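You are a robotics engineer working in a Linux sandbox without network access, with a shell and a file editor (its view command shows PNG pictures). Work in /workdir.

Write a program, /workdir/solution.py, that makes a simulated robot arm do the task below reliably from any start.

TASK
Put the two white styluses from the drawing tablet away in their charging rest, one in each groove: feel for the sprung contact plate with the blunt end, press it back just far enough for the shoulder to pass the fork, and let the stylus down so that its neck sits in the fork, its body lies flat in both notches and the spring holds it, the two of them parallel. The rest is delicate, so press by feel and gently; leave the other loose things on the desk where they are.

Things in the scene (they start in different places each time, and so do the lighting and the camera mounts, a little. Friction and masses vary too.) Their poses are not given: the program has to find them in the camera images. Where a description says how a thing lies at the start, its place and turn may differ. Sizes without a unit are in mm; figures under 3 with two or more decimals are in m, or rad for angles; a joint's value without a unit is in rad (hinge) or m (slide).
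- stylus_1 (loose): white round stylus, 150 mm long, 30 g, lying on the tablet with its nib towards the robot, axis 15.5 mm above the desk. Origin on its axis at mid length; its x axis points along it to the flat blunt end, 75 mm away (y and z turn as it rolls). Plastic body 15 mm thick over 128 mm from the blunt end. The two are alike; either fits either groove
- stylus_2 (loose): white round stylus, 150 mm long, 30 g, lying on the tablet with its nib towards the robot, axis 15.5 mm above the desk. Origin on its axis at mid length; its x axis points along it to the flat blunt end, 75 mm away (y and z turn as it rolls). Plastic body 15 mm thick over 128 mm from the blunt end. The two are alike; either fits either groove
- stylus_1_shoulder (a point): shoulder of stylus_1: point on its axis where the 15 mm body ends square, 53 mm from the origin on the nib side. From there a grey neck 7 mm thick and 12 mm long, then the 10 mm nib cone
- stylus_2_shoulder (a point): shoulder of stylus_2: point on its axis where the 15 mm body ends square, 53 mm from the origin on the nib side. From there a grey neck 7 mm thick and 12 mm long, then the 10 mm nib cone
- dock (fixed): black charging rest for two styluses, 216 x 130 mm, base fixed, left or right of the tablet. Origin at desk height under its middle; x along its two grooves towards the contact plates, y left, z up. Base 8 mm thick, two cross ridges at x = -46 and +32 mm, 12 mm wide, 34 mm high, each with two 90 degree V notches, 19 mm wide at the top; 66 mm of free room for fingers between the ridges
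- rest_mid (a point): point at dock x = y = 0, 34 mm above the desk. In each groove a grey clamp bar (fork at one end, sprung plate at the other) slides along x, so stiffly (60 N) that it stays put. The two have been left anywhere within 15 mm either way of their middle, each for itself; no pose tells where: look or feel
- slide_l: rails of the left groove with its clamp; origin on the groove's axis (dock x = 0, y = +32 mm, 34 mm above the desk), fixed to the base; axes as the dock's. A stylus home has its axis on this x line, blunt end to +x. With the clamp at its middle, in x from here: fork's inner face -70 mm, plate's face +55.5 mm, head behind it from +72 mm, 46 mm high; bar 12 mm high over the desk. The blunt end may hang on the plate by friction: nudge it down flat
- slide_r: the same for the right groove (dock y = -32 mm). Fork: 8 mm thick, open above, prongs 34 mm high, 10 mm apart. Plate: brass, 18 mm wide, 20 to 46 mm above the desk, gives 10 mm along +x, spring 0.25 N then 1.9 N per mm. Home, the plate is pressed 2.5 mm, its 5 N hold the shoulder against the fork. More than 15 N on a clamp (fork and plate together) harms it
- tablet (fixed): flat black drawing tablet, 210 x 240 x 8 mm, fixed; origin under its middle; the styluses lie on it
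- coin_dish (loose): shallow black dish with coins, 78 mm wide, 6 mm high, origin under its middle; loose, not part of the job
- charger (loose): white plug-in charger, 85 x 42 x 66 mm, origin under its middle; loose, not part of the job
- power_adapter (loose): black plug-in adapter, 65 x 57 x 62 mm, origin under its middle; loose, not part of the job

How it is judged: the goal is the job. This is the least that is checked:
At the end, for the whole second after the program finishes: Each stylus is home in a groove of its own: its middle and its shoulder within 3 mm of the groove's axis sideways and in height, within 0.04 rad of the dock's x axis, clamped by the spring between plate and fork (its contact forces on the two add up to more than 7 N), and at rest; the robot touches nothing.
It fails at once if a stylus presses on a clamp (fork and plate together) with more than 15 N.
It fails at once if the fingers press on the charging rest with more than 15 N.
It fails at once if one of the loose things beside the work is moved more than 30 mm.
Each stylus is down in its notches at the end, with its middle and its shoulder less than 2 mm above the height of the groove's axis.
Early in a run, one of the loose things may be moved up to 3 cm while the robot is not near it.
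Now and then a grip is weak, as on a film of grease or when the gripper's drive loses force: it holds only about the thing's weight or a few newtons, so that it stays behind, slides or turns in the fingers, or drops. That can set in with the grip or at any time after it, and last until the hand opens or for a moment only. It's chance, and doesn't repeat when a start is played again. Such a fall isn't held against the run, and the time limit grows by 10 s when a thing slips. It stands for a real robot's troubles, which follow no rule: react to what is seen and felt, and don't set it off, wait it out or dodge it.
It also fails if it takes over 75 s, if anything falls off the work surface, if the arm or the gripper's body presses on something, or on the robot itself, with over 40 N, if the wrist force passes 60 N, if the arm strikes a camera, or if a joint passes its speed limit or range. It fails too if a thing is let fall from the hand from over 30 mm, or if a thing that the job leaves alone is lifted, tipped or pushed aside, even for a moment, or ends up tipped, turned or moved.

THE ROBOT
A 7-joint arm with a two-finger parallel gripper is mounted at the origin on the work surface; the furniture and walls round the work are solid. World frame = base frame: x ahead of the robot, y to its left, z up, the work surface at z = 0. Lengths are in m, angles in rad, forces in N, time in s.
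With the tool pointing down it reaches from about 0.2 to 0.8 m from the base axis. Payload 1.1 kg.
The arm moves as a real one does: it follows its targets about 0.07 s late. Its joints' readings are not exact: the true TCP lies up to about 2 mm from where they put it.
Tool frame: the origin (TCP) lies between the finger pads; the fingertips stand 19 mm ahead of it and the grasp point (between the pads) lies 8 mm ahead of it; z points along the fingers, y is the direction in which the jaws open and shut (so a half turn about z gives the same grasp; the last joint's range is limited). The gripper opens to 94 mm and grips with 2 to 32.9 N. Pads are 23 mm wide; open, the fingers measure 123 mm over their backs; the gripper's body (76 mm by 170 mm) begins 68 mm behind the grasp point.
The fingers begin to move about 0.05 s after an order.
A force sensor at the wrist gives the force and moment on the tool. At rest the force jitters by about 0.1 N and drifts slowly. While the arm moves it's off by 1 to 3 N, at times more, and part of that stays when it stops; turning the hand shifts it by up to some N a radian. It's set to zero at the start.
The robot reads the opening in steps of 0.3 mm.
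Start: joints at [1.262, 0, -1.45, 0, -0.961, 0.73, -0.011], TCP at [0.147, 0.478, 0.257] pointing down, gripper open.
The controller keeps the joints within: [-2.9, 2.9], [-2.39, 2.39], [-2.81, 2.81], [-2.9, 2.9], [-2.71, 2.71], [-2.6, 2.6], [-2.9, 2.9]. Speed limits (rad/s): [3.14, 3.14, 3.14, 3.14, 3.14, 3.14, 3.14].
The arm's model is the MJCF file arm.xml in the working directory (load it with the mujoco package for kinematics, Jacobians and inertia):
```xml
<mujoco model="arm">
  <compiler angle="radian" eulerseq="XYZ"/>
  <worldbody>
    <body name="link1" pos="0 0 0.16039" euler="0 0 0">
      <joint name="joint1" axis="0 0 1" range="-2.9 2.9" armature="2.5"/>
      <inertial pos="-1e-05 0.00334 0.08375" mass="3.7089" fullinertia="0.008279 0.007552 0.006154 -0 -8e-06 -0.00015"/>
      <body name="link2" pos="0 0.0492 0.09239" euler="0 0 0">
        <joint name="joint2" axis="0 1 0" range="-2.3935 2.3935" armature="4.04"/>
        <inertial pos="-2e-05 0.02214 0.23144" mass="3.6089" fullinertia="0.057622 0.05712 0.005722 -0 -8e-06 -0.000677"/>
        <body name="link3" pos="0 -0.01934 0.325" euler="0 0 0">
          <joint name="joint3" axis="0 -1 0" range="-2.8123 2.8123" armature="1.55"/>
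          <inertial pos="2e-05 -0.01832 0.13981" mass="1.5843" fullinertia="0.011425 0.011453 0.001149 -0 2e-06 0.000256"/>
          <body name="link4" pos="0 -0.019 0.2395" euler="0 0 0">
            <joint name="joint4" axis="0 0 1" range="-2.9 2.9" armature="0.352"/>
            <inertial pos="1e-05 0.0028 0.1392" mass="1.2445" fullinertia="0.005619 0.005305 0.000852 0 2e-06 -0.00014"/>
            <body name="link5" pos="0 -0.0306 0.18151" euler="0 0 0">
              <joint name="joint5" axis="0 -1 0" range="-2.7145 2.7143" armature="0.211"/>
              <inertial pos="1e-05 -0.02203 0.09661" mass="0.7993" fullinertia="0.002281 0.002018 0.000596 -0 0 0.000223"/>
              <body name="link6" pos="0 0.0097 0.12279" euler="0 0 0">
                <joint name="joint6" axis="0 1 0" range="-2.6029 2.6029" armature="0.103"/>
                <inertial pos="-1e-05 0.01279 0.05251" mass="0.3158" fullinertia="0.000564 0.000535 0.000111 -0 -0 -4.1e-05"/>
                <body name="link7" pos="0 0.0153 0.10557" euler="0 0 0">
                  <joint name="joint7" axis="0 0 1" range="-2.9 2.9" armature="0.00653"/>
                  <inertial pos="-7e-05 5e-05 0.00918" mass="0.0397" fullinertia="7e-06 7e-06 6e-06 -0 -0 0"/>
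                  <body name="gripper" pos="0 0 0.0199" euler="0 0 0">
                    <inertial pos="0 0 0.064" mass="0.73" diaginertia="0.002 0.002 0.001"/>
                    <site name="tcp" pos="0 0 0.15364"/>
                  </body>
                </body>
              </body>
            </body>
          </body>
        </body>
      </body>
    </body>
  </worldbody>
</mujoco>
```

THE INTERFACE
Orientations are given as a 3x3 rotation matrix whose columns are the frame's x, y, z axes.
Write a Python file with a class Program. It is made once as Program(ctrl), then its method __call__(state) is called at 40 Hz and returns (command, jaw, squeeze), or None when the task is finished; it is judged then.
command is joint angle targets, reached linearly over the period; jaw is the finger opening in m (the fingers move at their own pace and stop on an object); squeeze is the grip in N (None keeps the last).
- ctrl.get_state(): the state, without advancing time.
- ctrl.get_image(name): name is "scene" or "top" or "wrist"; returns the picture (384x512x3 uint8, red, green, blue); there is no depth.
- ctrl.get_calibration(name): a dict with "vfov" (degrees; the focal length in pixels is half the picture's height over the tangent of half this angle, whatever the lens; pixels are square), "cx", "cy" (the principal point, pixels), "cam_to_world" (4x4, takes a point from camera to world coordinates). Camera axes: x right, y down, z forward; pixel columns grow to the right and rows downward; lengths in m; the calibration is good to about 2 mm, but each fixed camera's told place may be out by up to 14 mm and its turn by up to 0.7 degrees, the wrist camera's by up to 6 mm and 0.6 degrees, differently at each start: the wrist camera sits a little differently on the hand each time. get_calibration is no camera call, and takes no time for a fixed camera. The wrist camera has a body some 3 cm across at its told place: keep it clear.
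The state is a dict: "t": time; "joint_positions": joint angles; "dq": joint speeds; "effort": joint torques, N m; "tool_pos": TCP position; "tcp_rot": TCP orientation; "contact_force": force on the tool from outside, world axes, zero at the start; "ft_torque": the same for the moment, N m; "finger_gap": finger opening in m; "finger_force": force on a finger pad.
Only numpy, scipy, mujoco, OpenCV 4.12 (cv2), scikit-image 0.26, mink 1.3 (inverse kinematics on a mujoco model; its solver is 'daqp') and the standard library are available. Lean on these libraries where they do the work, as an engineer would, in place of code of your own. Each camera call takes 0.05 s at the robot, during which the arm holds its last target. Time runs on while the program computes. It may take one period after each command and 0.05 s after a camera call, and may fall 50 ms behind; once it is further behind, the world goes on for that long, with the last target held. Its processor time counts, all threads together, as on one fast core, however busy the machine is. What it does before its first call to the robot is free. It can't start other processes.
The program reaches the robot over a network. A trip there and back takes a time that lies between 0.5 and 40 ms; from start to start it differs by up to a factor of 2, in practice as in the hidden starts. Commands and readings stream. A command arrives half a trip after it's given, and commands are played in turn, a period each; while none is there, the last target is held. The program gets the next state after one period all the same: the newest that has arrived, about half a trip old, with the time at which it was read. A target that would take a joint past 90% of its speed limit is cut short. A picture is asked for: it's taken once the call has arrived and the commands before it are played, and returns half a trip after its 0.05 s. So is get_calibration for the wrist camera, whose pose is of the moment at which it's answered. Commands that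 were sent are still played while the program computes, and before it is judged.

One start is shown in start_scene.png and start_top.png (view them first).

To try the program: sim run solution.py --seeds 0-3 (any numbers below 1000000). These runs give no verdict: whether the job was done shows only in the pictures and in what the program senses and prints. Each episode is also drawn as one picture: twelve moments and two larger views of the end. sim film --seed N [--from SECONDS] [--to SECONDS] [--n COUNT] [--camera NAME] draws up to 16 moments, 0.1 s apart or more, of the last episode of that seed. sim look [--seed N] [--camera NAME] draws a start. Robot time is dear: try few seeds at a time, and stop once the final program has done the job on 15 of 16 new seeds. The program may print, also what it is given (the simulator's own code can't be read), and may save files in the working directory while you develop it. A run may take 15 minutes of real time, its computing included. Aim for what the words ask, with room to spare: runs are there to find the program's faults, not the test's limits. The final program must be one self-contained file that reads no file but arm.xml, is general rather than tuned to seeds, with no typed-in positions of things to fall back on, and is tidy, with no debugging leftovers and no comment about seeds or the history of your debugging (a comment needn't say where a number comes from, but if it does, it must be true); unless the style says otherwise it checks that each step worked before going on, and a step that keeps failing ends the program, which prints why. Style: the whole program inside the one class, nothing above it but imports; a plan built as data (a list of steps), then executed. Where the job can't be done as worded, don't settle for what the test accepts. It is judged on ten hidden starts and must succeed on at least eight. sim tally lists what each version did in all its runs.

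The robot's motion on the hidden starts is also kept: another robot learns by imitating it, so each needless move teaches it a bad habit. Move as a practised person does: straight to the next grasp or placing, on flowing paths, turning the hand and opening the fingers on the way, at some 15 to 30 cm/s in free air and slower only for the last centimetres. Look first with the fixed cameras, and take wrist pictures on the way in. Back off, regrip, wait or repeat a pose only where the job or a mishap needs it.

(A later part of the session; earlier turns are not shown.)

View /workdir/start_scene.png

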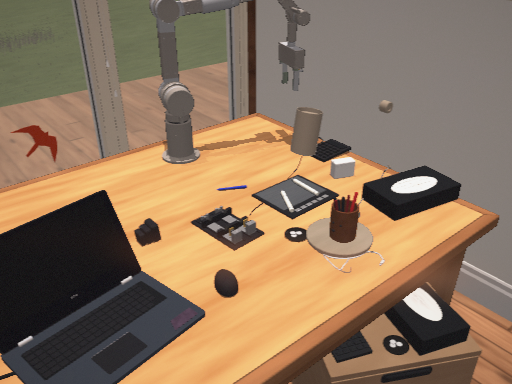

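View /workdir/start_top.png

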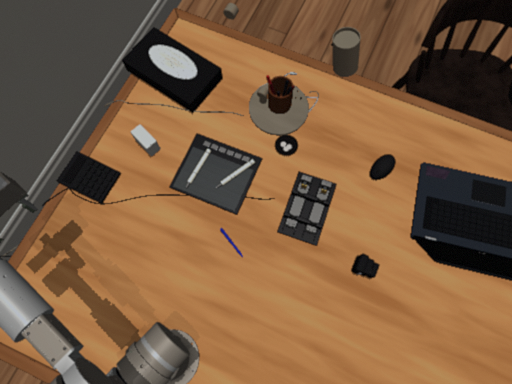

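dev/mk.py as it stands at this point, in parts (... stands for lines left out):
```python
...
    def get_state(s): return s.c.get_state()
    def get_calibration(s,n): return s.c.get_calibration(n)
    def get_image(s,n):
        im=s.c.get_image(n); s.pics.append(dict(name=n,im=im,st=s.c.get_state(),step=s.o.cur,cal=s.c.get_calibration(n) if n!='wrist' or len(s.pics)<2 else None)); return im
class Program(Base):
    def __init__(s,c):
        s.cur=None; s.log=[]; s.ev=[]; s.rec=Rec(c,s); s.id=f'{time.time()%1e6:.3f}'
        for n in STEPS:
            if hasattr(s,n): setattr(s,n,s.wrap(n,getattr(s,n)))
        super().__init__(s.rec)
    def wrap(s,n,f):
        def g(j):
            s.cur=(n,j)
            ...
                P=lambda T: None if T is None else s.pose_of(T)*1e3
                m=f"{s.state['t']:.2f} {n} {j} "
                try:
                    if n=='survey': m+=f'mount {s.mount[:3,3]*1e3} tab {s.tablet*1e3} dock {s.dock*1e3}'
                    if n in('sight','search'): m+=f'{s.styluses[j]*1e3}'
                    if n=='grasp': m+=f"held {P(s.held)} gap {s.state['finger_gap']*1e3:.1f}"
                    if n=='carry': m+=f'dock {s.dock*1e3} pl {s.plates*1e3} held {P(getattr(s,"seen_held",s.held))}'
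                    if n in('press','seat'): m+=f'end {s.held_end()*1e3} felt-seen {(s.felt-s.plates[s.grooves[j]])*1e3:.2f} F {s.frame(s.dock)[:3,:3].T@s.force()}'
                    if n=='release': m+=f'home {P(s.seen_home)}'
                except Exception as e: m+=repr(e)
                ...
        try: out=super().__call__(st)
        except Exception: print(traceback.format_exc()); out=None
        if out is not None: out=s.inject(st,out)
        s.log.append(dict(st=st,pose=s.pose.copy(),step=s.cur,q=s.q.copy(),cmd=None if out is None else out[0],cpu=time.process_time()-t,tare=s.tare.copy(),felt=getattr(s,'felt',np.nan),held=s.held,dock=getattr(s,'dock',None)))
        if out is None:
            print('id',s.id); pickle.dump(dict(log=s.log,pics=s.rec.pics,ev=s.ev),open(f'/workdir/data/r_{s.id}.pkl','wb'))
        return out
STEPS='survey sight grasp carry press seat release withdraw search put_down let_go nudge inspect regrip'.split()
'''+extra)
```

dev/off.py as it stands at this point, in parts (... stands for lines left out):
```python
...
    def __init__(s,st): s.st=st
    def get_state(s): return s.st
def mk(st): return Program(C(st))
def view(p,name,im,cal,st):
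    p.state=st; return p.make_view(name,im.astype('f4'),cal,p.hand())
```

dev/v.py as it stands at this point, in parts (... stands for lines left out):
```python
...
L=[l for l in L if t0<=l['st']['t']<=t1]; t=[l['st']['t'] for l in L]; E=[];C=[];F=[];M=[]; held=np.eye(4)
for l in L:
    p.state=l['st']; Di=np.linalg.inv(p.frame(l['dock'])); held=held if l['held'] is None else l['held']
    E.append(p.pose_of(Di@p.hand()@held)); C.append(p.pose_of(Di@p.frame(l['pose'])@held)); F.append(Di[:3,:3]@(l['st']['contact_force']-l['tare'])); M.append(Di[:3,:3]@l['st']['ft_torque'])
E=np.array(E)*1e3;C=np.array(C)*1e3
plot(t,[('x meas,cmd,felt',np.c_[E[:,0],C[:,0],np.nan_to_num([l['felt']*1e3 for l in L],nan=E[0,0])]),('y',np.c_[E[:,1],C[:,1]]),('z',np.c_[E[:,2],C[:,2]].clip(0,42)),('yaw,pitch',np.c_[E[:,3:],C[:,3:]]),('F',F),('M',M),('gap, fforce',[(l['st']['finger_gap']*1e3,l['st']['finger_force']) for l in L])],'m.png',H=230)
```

```bash
cd /workdir; python - <<'E'
s=open('solution.py').read()
def between(a,b,new):
    global s
    i=s.index(a); j=s.index(b,i) if b else len(s); s=s[:i]+new+s[j:]
def rep(a,b):
    global s
    assert a in s,a; s=s.replace(a,b)
rep("import itertools\n","import collections\nimport itertools\n")
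between("    DT = 0.025","    # ------------------------------------------------------------------ geometry",'''    DT = 0.025

    # Stylus, tablet and rest (m, N). A slab is (middle x, half length, half width).
    RADIUS, BODY, NECK_RADIUS, RING = 0.0075, 0.128, 0.0035, 0.012
    TABLET, BASE, SLAB = (0.0, 0.105, 0.120), (0.004, 0.108, 0.065), 0.008
    GROOVE_Y, GROOVE_Z, RIDGE_X = (0.032, -0.032), 0.034, (-0.046, 0.032)
    PLATE_X, FORK_TO_PLATE = 0.0555, 0.1255
    LAMP_BEHIND_PLATE, LAMP_Z = 0.0268, 0.050
    PRELOAD, SPRING, HOME_PRESS = 0.25, 1900.0, 0.0025

    # Hand
    TOOL_TO_HAND = np.diag([-1.0, 1.0, -1.0, 1.0])
    FINGERTIP, WRIST_SENSOR = 0.019, 0.174
    BRACKET_HOLES = np.array([[0.0548, 0.0044, 0.0959], [0.0547, -0.0089, 0.0960],
                              [0.0427, 0.0045, 0.1015], [0.0427, -0.0089, 0.1015]])
    SQUEEZE, JAW_OPEN, JAW_CLEAR = 30.0, 0.036, 0.028

    # Joint servos: stiffness, the lead that their damping gives, and dry friction
    SERVO_KP = np.array([1600.0, 2060.0, 1150.0, 400.0, 400.0, 360.0, 143.0])
    SERVO_LEAD = np.array([0.072, 0.073, 0.061, 0.033, 0.033, 0.03, 0.03])
    FRICTION = np.array([7.8, 9.4, 5.6, 1.1, 1.15, 0.7, 0.18])

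    # Technique
    SPEED = 0.27            # in free air
    TIP_GAP = 0.002         # fingertips over whatever lies under them
    CARRY_RISE = 0.028      # carried stylus over the groove's axis
    ENTRY_RISE = 0.0025     # blunt end over the axis as it meets the plate
    TILT = 0.065            # keeps the body over the fork meanwhile
    PASS_PRESS = 0.0041     # plate travel at which the tilted shoulder clears the fork
    SEAT_FORCE = 6.0
    FINGER_ROOM = (-0.022, 0.012)   # where the hand may be between the ridges, with a stylus home

    JOB = ("sight", "grasp", "carry", "press", "seat", "release")
    REMEDIES = {
        "lost": ("search",) + JOB,
        "loose": JOB,
        "askew": ("put_back",) + JOB,
        "stuck": ("ease_off", "release", "nudge"),
        "proud": ("release", "nudge"),
    }
    TRIES = 4

    class Mishap(Exception):
        """A step's check failed; `remedy` names the steps that replace the rest of its job."""

        def __init__(self, why, remedy=None):
            super().__init__(why)
            self.remedy = remedy

    def __init__(self, ctrl):
        self.ctrl = ctrl
        self.arm = mink.Configuration(mujoco.MjModel.from_xml_path("arm.xml"))
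        self.reach = mink.FrameTask("tcp", "site", 1.0, 0.5, lm_damping=1e-6)
        self.posture = mink.PostureTask(self.arm.model, [1e-4, 1e-4, 1e-4, 2e-2, 1e-4, 2e-3, 1e-4])

        self.state = ctrl.get_state()
        self.arm.update(np.array(self.state["joint_positions"]))
        self.posture.set_target(self.arm.q)
        self.targets = collections.deque([self.arm.q] * 4, maxlen=4)
        self.slip_way, self.wound, self.boost = np.zeros((3, 7))
        self.pose, self.stride = self.pose_of(self.hand()), np.zeros(5)
        self.jaw = self.state["finger_gap"]
        self.loads, self.tare = collections.deque(maxlen=5), np.zeros(6)
        self.holding = False
        self.held = None        # frame of the held stylus's blunt end in the hand frame
        self.view = None        # a wrist view that the next step can use

        self.plan = [("survey", None)] + [(step, job) for job in range(2) for step in self.JOB] + [("withdraw", None)]
        self.run = self.execute()

    def __call__(self, state):
        self.state = state
        self.loads.append(np.r_[state["contact_force"], state["ft_torque"]])
        return next(self.run, None)

    def execute(self):
        """Work through the plan, splicing in a remedy where a step fails."""
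        failures = collections.Counter()
        while self.plan:
            step, job = self.plan.pop(0)
            try:
                yield from getattr(self, step)(job)
            except self.Mishap as mishap:
                if self.holding:
                    end = self.pose_of(self.hand() @ self.held)
                    self.styluses[job] = self.shifted(end, -self.BODY / 2)
                    self.holding = mishap.remedy not in ("lost", "loose")
                yield from self.brake()
                failures[step, job] += 1
                if mishap.remedy is None or failures[step, job] >= self.TRIES:
                    print(f"Stopping: '{step}' failed for good: {mishap}")
                    return
                print(f"'{step}' failed: {mishap}")
                self.plan = [(s, job) for s in self.REMEDIES[mishap.remedy]] + [p for p in self.plan if p[1] != job]

    # ------------------------------------------------------------------ the job's steps

    def survey(self, _):
        """Find tablet, rest and styluses from above; refine from the wrist on the way in."""
        top = self.fixed_view("top")
        self.lens = self.ctrl.get_calibration("wrist")
        self.mount, self.clear_rows = np.linalg.inv(self.hand()) @ np.array(self.lens["cam_to_world"]), None
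        holes = self.find_holes(self.wrist_view())
        self.tablet, self.dock = self.find_slab(top, self.TABLET), self.find_slab(top, self.BASE)
        self.plates = np.array([self.find_plate(top, groove) for groove in range(2)])
        lying = self.frame(self.shifted(self.tablet, 0, self.SLAB + self.RADIUS))
        self.styluses = self.find_styluses(top, lying, 0.12, 1.0)[:2]
        if len(self.styluses) < 2:
            raise self.Mishap("two styluses are not to be seen on the tablet")
        # The stylus nearer the rest goes first, into the far groove: neither is carried over the other.
        self.styluses.sort(key=lambda pose: np.linalg.norm(pose[:2] - self.dock[:2]))
        self.grooves = (1, 0) if self.local(self.dock, self.tablet[:3])[1] > 0 else (0, 1)

        look = (self.tablet + self.styluses[0]) / 2
        look[2:] = 0.18, self.styluses[0][3], 0
        self.jaw = self.JAW_OPEN
        yield from self.move(self.shifted(look, -0.06))
        rough = self.tablet.copy()
        self.view = self.wrist_view()
        self.fit_tablet(self.view, holes)
        for pose in [self.dock] + self.styluses:
            pose[:3] += self.tablet[:3] - rough[:3]

    def sight(self, job):
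        """Fix the stylus's place with the wrist camera."""
        stylus = self.resting(self.styluses[job], job)
        if self.view is None:
            look = self.shifted(stylus * [1, 1, 1, 1, 0], -0.02, 0.085)
            self.jaw = self.JAW_CLEAR
            yield from self.move(look, [self.raised(0.08), self.raised(0.10), look])
            self.view = self.wrist_view()
        view, self.view = self.view, None
        found = self.unclaimed(self.find_styluses(view, self.frame(stylus * [1, 1, 1, 1, 0]), 0.05, 0.4), job)
        if not found:
            raise self.Mishap("the stylus is not where it was", "lost")
        stylus = found[0]
        for _ in range(3):
            stylus = self.resting(stylus, job, view)
            line = self.trace_body(view, self.frame(self.shifted(stylus, self.BODY / 2)))
            end = None if line is None else self.find_end(view, line, 0.03)
            if end is None:
                raise self.Mishap("the stylus's blunt end is not to be seen", "lost")
            stylus = self.shifted(self.pose_of(end), -self.BODY / 2)
        self.styluses[job] = self.resting(stylus, job, view)

    def grasp(self, job):
        """Grip the body near its middle, and note how the stylus sits in the hand."""
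        stylus = self.styluses[job]
        ahead, grip, straddle = self.choose_grip(job)
        if straddle is None:
            self.jaw = self.JAW_OPEN
            yield from self.move(grip, [self.shifted(grip, 0, 0.06), self.shifted(grip, 0, 0.03)], soft=True)
        else:
            self.jaw = self.JAW_CLEAR
            above = self.shifted(straddle, 0, 0.008)
            yield from self.move(above, [self.shifted(above, 0, 0.04), self.shifted(above, 0, 0.02)], soft=True)
            yield from self.creep(straddle)
            yield from self.creep(np.r_[grip[:2], self.pose[2:]], speed=0.03)
            yield from self.creep(grip)
        self.jaw = 0.0
        for _ in range(30):
            yield self.command(self.pose)
            if self.state["finger_force"] > 0.6 * self.SQUEEZE:
                break
        view = self.wrist_view()
        middle = np.array([-ahead, 0, self.local(self.pose_of(view.hand), stylus[:3])[2], 0, 0])
        line = view.hand @ self.frame(self.shifted(middle, self.BODY / 2))
        traced = self.trace_body(view, line)
        end = self.find_end(view, line if traced is None else traced, 0.012)
        if abs(self.state["finger_gap"] - 2 * self.RADIUS) > 0.003 or end is None:
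            raise self.Mishap("the fingers closed on no stylus", "loose")
        self.held, self.holding = np.linalg.inv(view.hand) @ end, True
        self.check_finger_room(job)

    def carry(self, job):
        """Bring the stylus over its groove, and look at both."""
        over = self.in_groove(job, self.plate(job) - 0.010, 0, self.CARRY_RISE, 0)
        if np.linalg.norm(over[:2] - self.pose[:2]) > 0.03:
            yield from self.move(over, [self.raised(over[2] + 0.005), self.between(over, 0.15, 0.025),
                                        self.between(over, 0.85, 0.01)])
        else:
            yield from self.move(over, speed=0.1)
        view = self.wrist_view()
        self.fit_dock(view)
        end = self.find_end(view, view.hand @ self.held, 0.02)
        if end is None:
            raise self.Mishap("the stylus has turned in the fingers", "askew")
        self.held = np.linalg.inv(view.hand) @ end
        self.check_finger_room(job)

    def press(self, job):
        """Dip the blunt end in front of the plate, feel for the plate and press it back."""
        self.aim = np.array([self.plate(job) - 0.003, 0.0, self.ENTRY_RISE, self.TILT])
        entry = self.in_groove(job, *self.aim)
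        self.zero_load()
        for command in self.move(entry, [self.shifted(entry, 0, 0.01)], speed=0.08, soft=True):
            if self.load()[2] > 3.0:
                raise self.Mishap("the stylus touched down early", "stuck")
            yield command
        self.zero_load()
        wanted = self.spring_force(self.PASS_PRESS)
        for _ in range(160):
            push, _, _ = yield from self.feel(job, wanted)
            if push > wanted - 0.6:
                return
            self.check_slide(job, push)
        raise self.Mishap("the plate does not give as it should", "stuck")

    def seat(self, job):
        """Keep the plate pressed and let the nib end down; then ease off and push the body into its notches."""
        for u in np.linspace(0, 1, 40):
            self.aim[3] = self.TILT * (1 + np.cos(np.pi * u)) / 2
            push, _, _ = yield from self.feel(job, self.spring_force(self.PASS_PRESS))
            self.check_slide(job, push)
            if push < self.spring_force(self.HOME_PRESS):
                raise self.Mishap("the spring pushed the stylus back", "stuck")
        if not (yield from self.bear_down(job, self.spring_force(self.HOME_PRESS) + 0.6, self.SEAT_FORCE)):
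            raise self.Mishap("the notches were not felt where they are", "stuck")

    def release(self, job):
        """Let go, and check that the spring holds the stylus."""
        self.jaw, self.holding = self.JAW_CLEAR, False
        yield from self.wait(0.2)
        view = self.wrist_view()
        home = self.frame(self.dock) @ self.frame(
            [self.plate(job) + self.HOME_PRESS, self.GROOVE_Y[self.grooves[job]], self.GROOVE_Z, 0, 0])
        end = self.find_end(view, home, 0.012)
        self.seen_home = None if end is None else np.linalg.inv(home) @ end
        self.styluses[job] = self.shifted(self.pose_of(home if end is None else end), -self.BODY / 2)
        if end is None or abs((np.linalg.inv(home) @ end)[0, 3]) > self.HOME_PRESS / 2:
            raise self.Mishap("the spring does not hold the stylus", "loose")

    def withdraw(self, _):
        yield from self.move(self.raised(0.12))

    # ------------------------------------------------------------------ remedies

    def search(self, job):
        """Look for a dropped stylus from higher up, and failing that with the top camera."""
        last = self.styluses[job] * [1, 1, 0, 1, 0]
        look = self.shifted(last, -0.07, 0.2)
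        self.jaw = self.JAW_CLEAR
        yield from self.move(look, [self.raised(0.09), self.raised(0.12)])
        plane = self.frame(self.shifted(last, 0, 0.02))
        view = self.wrist_view()
        for pose in self.unclaimed(self.find_styluses(view, plane, 0.2, np.pi / 2), job)[:4]:
            for turn in (0, -np.copysign(np.pi, pose[3])):
                turned = self.resting(pose + [0, 0, 0, turn, 0], job, view)
                line = self.trace_body(view, self.frame(self.shifted(turned, self.BODY / 2)))
                if line is not None and self.find_end(view, line, 0.03) is not None:
                    self.styluses[job] = turned
                    return
        found = self.unclaimed(self.find_styluses(self.fixed_view("top"), plane, 0.35, np.pi / 2), job)
        found = [pose for pose in found if 0.25 < np.linalg.norm(pose[:2]) < 0.76]
        if not found:
            raise self.Mishap("the stylus is nowhere to be seen within reach", "lost")
        self.styluses[job] = found[0]

    def put_back(self, job):
        """Lay a badly held stylus on a free part of the tablet, to grip it afresh."""
        spots = [self.pose_of(self.frame(self.tablet) @ self.frame([-0.01, y, self.SLAB + self.RADIUS, 0, 0]))
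                 for y in (-0.07, 0.0, 0.07)]
        spot = min(spots, key=lambda pose: np.linalg.norm(pose[:2] - self.pose[:2])
                   + (np.linalg.norm(pose[:2] - self.styluses[1 - job][:2]) < 0.075))
        down = self.pose_of(self.frame(self.shifted(spot, self.BODY / 2)) @ np.linalg.inv(self.held))
        above = self.shifted(down, 0, 0.015)
        yield from self.move(above, [self.raised(0.10), self.raised(0.10), self.shifted(above, 0, 0.06)], soft=True)
        yield from self.creep(down, speed=0.025)
        self.jaw, self.holding = self.JAW_CLEAR, False
        self.styluses[job] = spot
        yield from self.wait(0.2)

    def ease_off(self, job):
        """Take the load off the spring and lower the stylus until the rest bears it."""
        commanded = self.pose_of(np.linalg.inv(self.frame(self.dock)) @ self.frame(self.pose) @ self.held)
        self.aim = np.array([commanded[0], commanded[1] - self.GROOVE_Y[self.grooves[job]],
                             commanded[2] - self.GROOVE_Z, commanded[4]])
        for _ in range(60):
            self.aim[3] -= np.clip(self.aim[3] - 0.04, 0, 0.002)
            push, _, up = yield from self.feel(job, 0.0, 2.0 * (self.aim[2] > 0))
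            if push < 1.2 and (up > 1.0 or self.aim[2] <= 0):
                return

    def nudge(self, job):
        """Push a clamped stylus flat with the shut fingertips."""
        self.held = self.frame([0, 0, -self.FINGERTIP - self.RADIUS, 0, 0])
        self.aim = np.array([np.mean(self.RIDGE_X), 0.0, 0.006, 0.0])
        yield from self.move(self.in_groove(job, *self.aim), [self.shifted(self.pose, 0, 0.02)], speed=0.1)
        self.jaw = 0.0
        yield from self.wait(0.35)
        self.zero_load()
        flat = yield from self.bear_down(job, 0.5, 8.0)
        yield from self.move(self.shifted(self.pose, 0, 0.012), speed=0.1)
        if not flat:
            raise self.Mishap("the stylus does not go down flat", "loose")

    # ------------------------------------------------------------------ feel

    def plate(self, job):
        return self.plates[self.grooves[job]]

    def spring_force(self, travel):
        return self.PRELOAD + self.SPRING * travel

    def zero_load(self):
        self.tare = np.mean(self.loads, axis=0)

    def load(self):
        """The force and moment on the hand since it was last zeroed."""
        return (self.loads[-1] + self.loads[-2]) / 2 - self.tare

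    def held_end(self):
        """The pose of the held stylus's blunt end in the rest's frame, by the joint readings."""
        return self.pose_of(np.linalg.inv(self.frame(self.dock)) @ self.hand() @ self.held)

    def check_grip(self):
        if self.holding and self.state["finger_gap"] < self.RADIUS:
            raise self.Mishap("the stylus slipped out of the fingers", "loose")

    def check_finger_room(self, job):
        hand = self.plate(job) + self.HOME_PRESS - self.held[0, 3]
        if not self.FINGER_ROOM[0] < hand < self.FINGER_ROOM[1]:
            raise self.Mishap("held so, the fingers would not fit between the ridges", "askew")

    def check_slide(self, job, push):
        """The hand must not have gone much further than the spring's force accounts for."""
        end = self.held_end()[0]
        if end - self.plate(job) - push / self.SPRING > 0.004 or end - self.held[0, 3] > self.FINGER_ROOM[1] + 0.0015:
            raise self.Mishap("the stylus slides in the fingers", "stuck")

    def feel(self, job, push, down=None):
        """One period of force control in the groove; returns the forces (back, sideways, up) that are felt.

        The hand seeks `push` along the groove and gives way sideways. It seeks `down` on the
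        notches if that is given, and else only gives way upwards.
        """
        self.check_grip()
        force = self.frame(self.dock)[:3, :3].T @ self.load()[:3] * [-1, 1, 1]
        gain = 0.0028 if force[2] < 3.5 else 0.001
        self.aim[0] += self.DT * np.clip(gain * (push - force[0]), -0.012, 0.012)
        self.aim[1] += self.DT * 0.001 * (force[1] - np.clip(force[1], -1, 1))
        if down is None:
            self.aim[2] += self.DT * 0.002 * max(force[2] - 3.5, 0)
        else:
            self.aim[2] += self.DT * np.clip((0.0008 if force[2] > 1 else 0.003) * (force[2] - down), -0.006, 0.006)
        yield self.command(self.in_groove(job, *self.aim), np.clip((np.linalg.norm(force) - 3) / 2, 0, 1))
        return force

    def bear_down(self, job, push, down):
        """Push down in the groove; returns whether the force was met at the height of a stylus that is home."""
        firm = 0
        for _ in range(120):
            _, _, up = yield from self.feel(job, push, down + 1)
            firm += up > down
            rise = self.held_end()[2] - self.GROOVE_Z
            if firm > 5 or rise < -0.003:
                return abs(rise) < 0.0018
        return False

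    def creep(self, goal, speed=0.012):
        """Move slowly and straight towards `goal`, as far as nothing is in the way."""
        start = self.pose
        self.zero_load()
        count = int(np.linalg.norm(goal[:3] - start[:3]) / speed / self.DT)
        for u in np.linspace(0, 1, count + 1)[1:]:
            if np.linalg.norm(self.load()[:3]) > 2.5:
                yield self.command(self.pose - 4 * self.stride)
                return
            yield self.command(start + u * (goal - start))

    # ------------------------------------------------------------------ where things can lie

    def ground(self, points, job):
        """The height of what lies under the points: desk, tablet, rest or the job's other stylus."""
        def on(slab, local):
            return (abs(local[..., 0] - slab[0]) < slab[1]) & (abs(local[..., 1]) < slab[2])

        dock, other = self.local(self.dock, points), self.local(self.styluses[1 - job], points)
        x, off = dock[..., 0], abs(abs(dock[..., 1]) - self.GROOVE_Y[0])
        behind = x - np.where(dock[..., 1] > 0, *self.plates)
        fork = abs(behind + self.FORK_TO_PLATE + 0.004) < 0.004
        ridge = (np.minimum(*[abs(x - r) for r in self.RIDGE_X]) < 0.006) & on(self.BASE, dock)
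        notch = np.minimum(self.GROOVE_Z - np.sqrt(2) * self.RADIUS + off, self.GROOVE_Z)
        beside = (abs(other[..., 0]) < self.BODY / 2) & (abs(other[..., 1]) < self.RADIUS)
        return self.tablet[2] + np.max([
            self.SLAB * (on(self.TABLET, self.local(self.tablet, points)) | on(self.BASE, dock)),
            0.012 * ((off < 0.016) & (behind > -self.FORK_TO_PLATE - 0.008) & (behind < 0.037)),
            0.046 * ((off < 0.009) & (behind > 0) & (behind < 0.037)),
            self.LAMP_Z * ((off < 0.016) & (behind > 0.0165) & (behind < 0.037)),
            self.GROOVE_Z * (fork & (off > 0.005) & (off < 0.014)),
            notch * ridge,
            (self.styluses[1 - job][2] - self.tablet[2] + np.sqrt(abs(self.RADIUS ** 2 - other[..., 1] ** 2))) * beside,
        ], axis=0)

    def resting(self, pose, job, view=None):
        """The stylus's pose with the height and pitch at which it can lie there; it keeps its place in the view."""
        along = np.arange(-self.BODY / 2 - 0.012, self.BODY / 2 - 0.003, 0.001)
        radius = np.where(along < -self.BODY / 2, self.NECK_RADIUS, self.RADIUS)[:, None]
        turn, slopes = np.linspace(-1.4, 1.4, 29), np.linspace(-0.5, 0.5, 201)
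        for _ in range(1 if view is None else 2):
            lowest = []
            for aside in np.linspace(-0.002, 0.002, 9):
                skin = np.stack(np.broadcast_arrays(along[:, None], aside + radius * np.sin(turn), 0), -1)
                axis = (self.ground(self.place(self.frame(pose * [1, 1, 1, 1, 0]), skin), job) + radius * np.cos(turn)).max(1)
                heights = (axis + slopes[:, None] * along).max(1)
                lowest.append((heights.min() + 0.3 * abs(aside), heights.min(), slopes[heights.argmin()]))
            _, z, slope = min(lowest)
            ends = np.array([self.shifted(pose, side * 0.05)[:3] for side in (-1, 1)])
            if view is not None:
                eye = view.camera[:3, 3]
                ends = eye + (ends - eye) * ((z + slope * np.array([0.05, -0.05]) - eye[2]) / (ends[:, 2] - eye[2]))[:, None]
            pose = np.r_[ends.mean(0)[:2], z, np.arctan2(*(ends[1] - ends[0])[1::-1]), np.arctan(slope)]
        return pose

    def unclaimed(self, poses, job):
        """Those of the poses that are not the other job's stylus."""
        other = self.styluses[1 - job]
        return [pose for pose in poses if abs(np.sin(pose[3] - other[3])) > 0.2
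                or np.any(abs(self.local(other, pose[:3])[:2]) > [0.06, 0.013])]

    def choose_grip(self, job):
        """How far ahead of the body's middle to grip, the hand's pose for that, and the pose to straddle it in first.

        The last is None where the fingers have room. A stylus that lies against an edge is
        straddled high and rolled aside before the fingers go down.
        """
        stylus = self.styluses[job]
        frame = self.frame(stylus)
        best_ahead = -0.4 * (self.plate(job) - self.PLATE_X)
        depth = self.RADIUS - self.TIP_GAP

        def tips(ahead, aside, width):
            """The lowest height of the fingertips over the stylus's axis."""
            y = np.linspace(self.RADIUS, width, 12)
            grid = np.stack(np.broadcast_arrays(ahead + np.linspace(-0.0145, 0.0145, 11)[:, None], aside + np.r_[y, -y], 0), -1)
            points = self.place(frame, grid)
            return max((self.ground(points, job) + self.TIP_GAP - points[..., 2]).max(), -depth)

        def hand(ahead, aside, height):
            return self.pose_of(frame @ self.frame([ahead, aside, height + self.FINGERTIP, 0, 0]))

        if tips(best_ahead, 0, 0.034) < 0.0001 - depth:
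            return best_ahead, hand(best_ahead, 0, -depth), None
        options = []
        for ahead, aside in itertools.product(best_ahead + np.arange(-0.04, 0.041, 0.004), (0, 0.026, -0.026)):
            first = max(tips(ahead, u * aside, 0.024) for u in (0, 0.5, 1))
            last = tips(ahead, aside, 0.024)
            cost = 20 * max(last + 0.003, 0) + 40 * max(first - 0.004, 0) + abs(ahead - best_ahead) + abs(aside)
            options.append((cost, ahead, aside, first, last))
        _, ahead, aside, first, last = min(options)
        if first > 0.005:
            raise self.Mishap("the stylus lies where the fingers cannot get at it")
        return ahead, hand(ahead, aside, last), hand(ahead, 0, first)

''')
rep('''    def shifted(self''','''    def local(self, pose, points):
        frame = self.frame(pose)
        return (points - frame[:3, 3]) @ frame[:3, :3]

    def shifted(self''')
between("    def command(self","    def wait(",'''    def command(self, pose, contact=0.0):
        """The command for a hand pose, with the joints' friction and inertia fed forward.

        The servos' own integrators take the friction over while the arm is slow, but they stop
        under load: in `contact` (0 to 1) the joints' errors are integrated here instead.
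        """
        self.pose, self.stride = np.array(pose), pose - self.pose
        self.reach.set_target(mink.SE3.from_matrix(self.frame(pose) @ self.TOOL_TO_HAND))
        for _ in range(2):
            self.arm.integrate_inplace(mink.solve_ik(self.arm, [self.reach, self.posture], 1.0, "daqp", 1e-9), 1.0)
        q, now = self.arm.q, self.state["joint_positions"]
        due, before, last = self.targets[-3], self.targets[-2], self.targets[-1]
        self.targets.append(q)
        behind = q - now - np.clip(q - now, -4e-4, 4e-4)
        self.slip_way = np.clip(self.slip_way + (q - last) / 3e-4 + 150 * behind, -1, 1)
        owed = self.slip_way * self.FRICTION / self.SERVO_KP - self.wound
        if np.abs(q - last).max() < 0.3 * self.DT:
            self.wound += self.DT * (3.2 * owed * (1 - contact) - 3.5 * (due - now) * contact)
        inertial = self.arm.get_inertia_matrix() @ (q - 2 * last + before) / self.DT ** 2 / self.SERVO_KP
        self.boost += (owed + np.clip(inertial, -0.01, 0.01) - self.boost) * (1 - np.exp(-self.DT / self.SERVO_LEAD))
        return q + self.boost, self.jaw, self.SQUEEZE

    def brake(self):
        """Come to a halt without a jolt."""
        stride = self.stride
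        for u in np.linspace(1, 0, 2 + int(np.linalg.norm(stride[:3]) / 0.0012))[1:-1]:
            yield self.command(self.pose + u * stride)

''')
rep('''            yield self.command([np.interp(s, along, column) for column in path.T])''','''            self.check_grip()
            yield self.command(np.array([np.interp(s, along, column) for column in path.T]))''')
between("    def picture(self","    @staticmethod\n    def project",'''    def fixed_view(self, name):
        told = self.ctrl.get_calibration(name)
        return self.make_view(self.ctrl.get_image(name), told, np.array(told["cam_to_world"]))

    def wrist_view(self):
        image = self.ctrl.get_image("wrist")
        self.state = self.ctrl.get_state()
        view = self.make_view(image, self.lens, self.hand() @ self.mount)
        view.hand, view.rows = self.hand(), self.clear_rows
        return view

    @staticmethod
    def make_view(image, told, camera):
        """A picture with its camera, and maps of how wooden, how white and how bluish each pixel is."""
        red, green, blue = cv2.split(image.astype(np.float32))
        warm = red - blue
        return types.SimpleNamespace(
            camera=camera, rows=None, centre=np.array([told["cx"], told["cy"]]),
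            focal=len(image) / 2 / np.tan(np.radians(told["vfov"]) / 2),
            green=green, blue=blue, warm=warm, tint=(blue - green) / (green + 20),
            wood=np.clip(warm / (0.4 * np.percentile(warm[::8, ::8], 85)), 0, 1),
            white=np.maximum(np.minimum(red, blue) - 1.5 * np.maximum(-warm, 0) - 0.7 * np.maximum(warm - 20, 0), 0))

''')
rep("def find_slab(self, view, half):","def find_slab(self, view, slab):")
rep("- half[0], abs(c * gy - s * gx) - half[1])","- slab[1], abs(c * gy - s * gx) - slab[2])")
rep("        self.slab_score = best[0]\n","")
rep("self.fit_slab(view, np.array(best[1]), half, (4, 2), 1e-5)","self.fit_slab(view, self.shifted(np.array(best[1]), -slab[0]), slab, (4, 2))")
between("    def outline(","        points, normals = [], []",'''    def find_plate(self, view, groove):
        """Roughly where along its groove a brass plate stands."""
        xs = self.PLATE_X + np.arange(-0.016, 0.0161, 0.001)
        frame = self.frame(self.dock) @ self.frame([0.001, self.GROOVE_Y[groove], 0.04, 0, 0])
        warm = self.rectify(view, view.warm, frame, xs, np.arange(-0.008, 0.0081, 0.002)).mean(1)
        return xs[gaussian_filter1d(warm, 2).argmax()]

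    def outline(self, view, pose, slab):
        """Points on a slab's silhouette, in its frame, with their outward normals."""
        middle, half = np.array([slab[0], 0, 0]), slab[1:]
        eye = self.local(pose, view.camera[:3, 3]) - middle
''')
rep("points.append(side)","points.append(side + middle)")
between("    @staticmethod\n    def solve","    def find_holes",'''    def fit_slab(self, view, pose, slab, spans):
        """Fit a slab's place and yaw to its outline, which is sought within each of the spans in turn."""
        free = np.eye(5)[[0, 1, 3]]
        for span in spans:
            edges = self.find_edges(view, pose, slab, span)
            if len(edges[0]) < 30:
                raise self.Mishap("too little of the tablet or the rest is in view")
            fit = least_squares(lambda d: self.edge_misses(view, pose + d @ free, edges), np.zeros(3),
                                loss="cauchy", f_scale=span / 4, x_scale=1e-2, max_nfev=15, xtol=1e-3)
            pose = pose + fit.x @ free
        return pose

''')
rep('''    def find_edges(self, view, pose, points, normals, cue, span):
        """Where, within `span` pixels along each normal, the cue steps up: (points, pixels, pixel normals)."""
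''','''    def find_edges(self, view, pose, slab, span):
        """Where black turns to wood within `span` pixels of a slab's outline: (points, pixels, pixel normals)."""
        points, normals = self.outline(view, pose, slab)
''')
rep("self.sample(view, cue, lines)","self.sample(view, view.wood, lines)")
rep("self.TABLET_HALF, (30, 8), 1e-5)","self.TABLET, (30, 8))")
rep("*self.outline(view, pose, self.TABLET_HALF), view.wood, 3)","self.TABLET, 3)")
rep("self.DOCK_HALF, (16, 4), 1e-5)","self.BASE, (16, 4))")
rep("*self.outline(view, pose, self.DOCK_HALF), view.wood, 2)","self.BASE, 2)")
rep("def find_styluses(self, view, frame, span, turn, count=1):","def find_styluses(self, view, frame, span, turn):")
rep("for _ in range(count):","for _ in range(3):")
rep("return poses[:count]","return poses")
between("    def trace_stylus","        step = 0.00025",'''    def trace_body(self, view, frame):
        """The frame of a stylus's blunt end, moved and turned in its plane onto the body's two edges, or None."""
''')
rep("np.minimum(strip[:, abs(ys) < core].min(1, keepdims=True), 150))","strip[:, abs(ys) < core].min(1, keepdims=True))")
between("            self.width = np.median","        xs, turn = np.arange",'''        return frame

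    def find_end(self, view, frame, span):
        """The frame of a stylus's blunt end, slid along its axis to match the bluish ring on the body, or None."""
        step = 0.00025
''')
rep("        self.ring = ring\n","")
open('solution.py','w').write(s)
m=open('dev/mk.py').read()
m=m.replace("felt=getattr(s,'felt',np.nan),held=s.held,","felt=np.nan,held=s.held,")
m=m.replace("felt-seen {(s.felt-s.plates[s.grooves[j]])*1e3:.2f} F {s.frame(s.dock)[:3,:3].T@s.force()}","felt-seen {(s.held_end()[0]-s.plate(j)+((s.frame(s.dock)[:3,:3].T@s.load()[:3])[0]+.25)/1900)*1e3:.2f} F {s.frame(s.dock)[:3,:3].T@s.load()[:3]} M {s.frame(s.dock)[:3,:3].T@s.load()[3:]}")
m=m.replace("n in('press','seat')","n in('press','seat','ease_off','nudge')").replace("dock {s.dock*1e3}'\n","dock {s.dock*1e3} pl {s.plates*1e3}'\n").replace("put_down let_go","put_back ease_off").replace("s.q.copy()","s.targets[-1]")
m=m.replace("        super().__init__(s.rec)\n","""        super().__init__(s.rec); s.plan.append(('inspect',None))
    def inspect(s,_):
        for y in (.085,-.085): 
            yield from s.move(s.pose_of(s.frame(s.dock)@s.frame([-.05,y,.11,0,0]))); yield from s.wait(.1); s.wrist_view()
""")
open('dev/mk.py','w').write(m)
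o=open('dev/off.py').read()
o=o[:o.index('def view')]+'''def view(p,name,im,cal,st):
    p.state=st
    if name!='wrist': return p.make_view(im,cal,cal['cam_to_world'])
    v=p.make_view(im,cal,p.hand()@p.mount); v.hand=p.hand(); v.rows=p.clear_rows; return v
'''
open('dev/off.py','w').write(o)
v=open('dev/v.py').read().replace("l['tare'])); M","l['tare'][:3])); M").replace("Di[:3,:3]@l['st']['ft_torque']","Di[:3,:3]@(l['st']['ft_torque']-l['tare'][3:])")
open('dev/v.py','w').write(v)
E
sed -i "s/if n!='wrist' or len(s.pics)<2 else None/if n!='wrist' or len(s.pics)<2 else None/" dev/mk.py
python dev/mk.py;  sim run dev/run.py --seeds 1-2; cd dev; python v.py
```

View /workdir/m.png

```text
seed 1: ran (17.22 s, 0.38 s of it while the program computed)
  peaks (forces smoothed over 0.04 s; joint_speed as a share of its limit): {'wrist_N': 4.22, 'joint_speed': 0.27}
  printed:
    2.68 survey None mount [ 74.37 -12.12 138.32] tab [541.22 170.82   0.99 151.83   0.  ] dock [ 569.36 -147.42    0.99  171.49    0.  ] pl [41.5 69.5]
    2.68 sight 0 [543.5  105.91  16.49 -44.45   0.  ]
    4.21 grasp 0 held [ 67.48  -0.13 -13.7    1.06  -0.  ] gap 14.2
    5.88 carry 0 dock [ 568.46 -150.01    0.94  177.02    0.  ] pl [42.61 69.32] held [ 83.31  -0.12 -13.7    1.06  -0.  ]
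    7.41 press 0 end [ 73.74 -32.13  36.75   0.36  64.41] felt-seen 4.43 F [-0.23 -0.1  -0.06] M [-0.01  0.    0.01]
    'press' failed: the stylus slides in the fingers
    7.86 ease_off 0 end [ 73.6  -31.93  34.02  -0.4   40.51] felt-seen 4.49 F [0.15 0.54 0.54] M [ 0.09  0.03 -0.02]
    8.11 release 0 home [ 4.02  0.    0.   -0.   -0.  ]
    'release' failed: the spring does not hold the stylus
    8.91 sight 0 [ 587.05 -178.94   45.46  161.51 -158.66]
    10.03 grasp 0 held [ 83.31  -0.12 -13.7    1.06  -0.  ] gap 9.7
    'grasp' failed: the fingers closed on no stylus
    10.83 sight 0 [ 586.77 -178.87   45.47  163.3  -158.66]
    12.01 grasp 0 held [ 83.31  -0.12 -13.7    1.06  -0.  ] gap 9.0
    'grasp' failed: the fingers closed on no stylus
    12.82 sight 0 [ 586.8  -178.65   45.37  162.74 -158.66]
    13.94 grasp 0 held [ 83.31  -0.12 -13.7    1.06  -0.  ] gap 9.0
    'grasp' failed: the fingers closed on no stylus
    14.74 sight 0 [ 586.71 -178.67   45.42  159.33 -158.66]
    15.92 grasp 0 held [ 83.31  -0.12 -13.7    1.06  -0.  ] gap 9.0
    Stopping: 'grasp' failed for good: the fingers closed on no stylus
    id 218524.675
seed 2: ran (23.22 s, 0.3 s of it while the program computed)
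  peaks (forces smoothed over 0.04 s; joint_speed as a share of its limit): {'wrist_N': 3.99, 'joint_speed': 0.24}
  printed:
    2.83 survey None mount [ 76.05  -8.27 139.16] tab [ 533.38  143.65    0.62 -159.52    0.  ] dock [ 560.3  -147.3     0.62 -270.28    0.  ] pl [61.5 58.5]
    2.83 sight 0 [ 538.8    93.18   16.12 -498.53    0.  ]
    4.33 grasp 0 held [ 63.02  -1.35 -13.72  -3.88   0.  ] gap 14.2
    5.93 carry 0 dock [ 561.   -145.52    0.2  -260.61    0.  ] pl [59.99 57.08] held [ 79.76  -1.42 -13.72  -3.88   0.  ]
    7.46 press 0 end [ 61.55 -32.01  36.78  -0.15  64.13] felt-seen 4.34 F [-0.5   0.06  0.21] M [ 0.   -0.01  0.01]
    'press' failed: the stylus slides in the fingers
    7.86 ease_off 0 end [ 61.49 -31.45  34.85   1.14  39.98] felt-seen 4.21 F [-0.61 -0.02  0.96] M [ 0.05  0.07 -0.02]
    8.11 release 0 home [ 3.26 -0.    0.    0.   -0.  ]
    'release' failed: the spring does not hold the stylus
    8.88 sight 0 [ 534.7  -169.72   37.84 -268.08   54.94]
    10.03 grasp 0 held [ 64.54  -0.38 -13.03  15.73   0.  ] gap 14.2
    10.78 carry 0 dock [ 560.91 -144.47    0.3  -261.54    0.  ] pl [59.97 57.13] held [ 81.48  -0.11 -13.03  15.73   0.  ]
    12.28 press 0 end [ 61.19 -31.88  36.74   0.33  64.58] felt-seen 4.25 F [ 0.1  -0.23  0.19] M [ 0.    0.01 -0.  ]
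    'press' failed: the stylus slides in the fingers
    12.68 ease_off 0 end [ 61.57 -31.8   34.66   1.52  40.43] felt-seen 4.36 F [-0.4  -0.65  1.53] M [-0.08  0.13  0.04]
    12.94 release 0 home [ 3.54  0.    0.   -0.   -0.  ]
    'release' failed: the spring does not hold the stylus
    13.74 sight 0 [ 534.64 -169.7    37.79 -269.21   54.94]
    14.84 grasp 0 held [ 64.46  -0.26 -13.04  17.94   0.  ] gap 14.2
    15.59 carry 0 dock [ 560.9  -144.49    0.26 -261.11    0.  ] pl [59.99 57.1 ] held [ 81.38   0.05 -13.04  17.94   0.  ]
    17.12 press 0 end [ 61.3  -31.76  36.7    0.28  65.12] felt-seen 4.20 F [-0.26  0.35 -0.12] M [ 0.   -0.01  0.01]
    'press' failed: the stylus slides in the fingers
    17.52 ease_off 0 end [ 61.35 -31.66  34.67   1.46  40.77] felt-seen 4.19 F [-0.38 -0.47  1.37] M [-0.1   0.15  0.05]
    17.77 release 0 home [ 3.46  0.    0.    0.   -0.  ]
    'release' failed: the spring does not hold the stylus
    18.57 sight 0 [ 534.4  -169.64   38.13 -269.58   54.94]
    19.67 grasp 0 held [ 64.43  -0.27 -13.01  18.61  -0.  ] gap 14.2
    20.42 carry 0 dock [ 560.89 -144.49    0.24 -261.16    0.  ] pl [60.   57.12] held [ 81.43   0.04 -13.01  18.61  -0.  ]
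    21.92 press 0 end [ 61.08 -31.84  36.71   0.39  64.93] felt-seen 4.39 F [ 0.57 -0.45  0.28] M [-0.    0.01  0.  ]
    Stopping: 'press' failed for good: the stylus slides in the fingers
    id 218524.675
seed 1 drawn, picture: /workdir/pics/film_8_1.png
seed 2 drawn, picture: /workdir/pics/film_8_2.png
2 run
```

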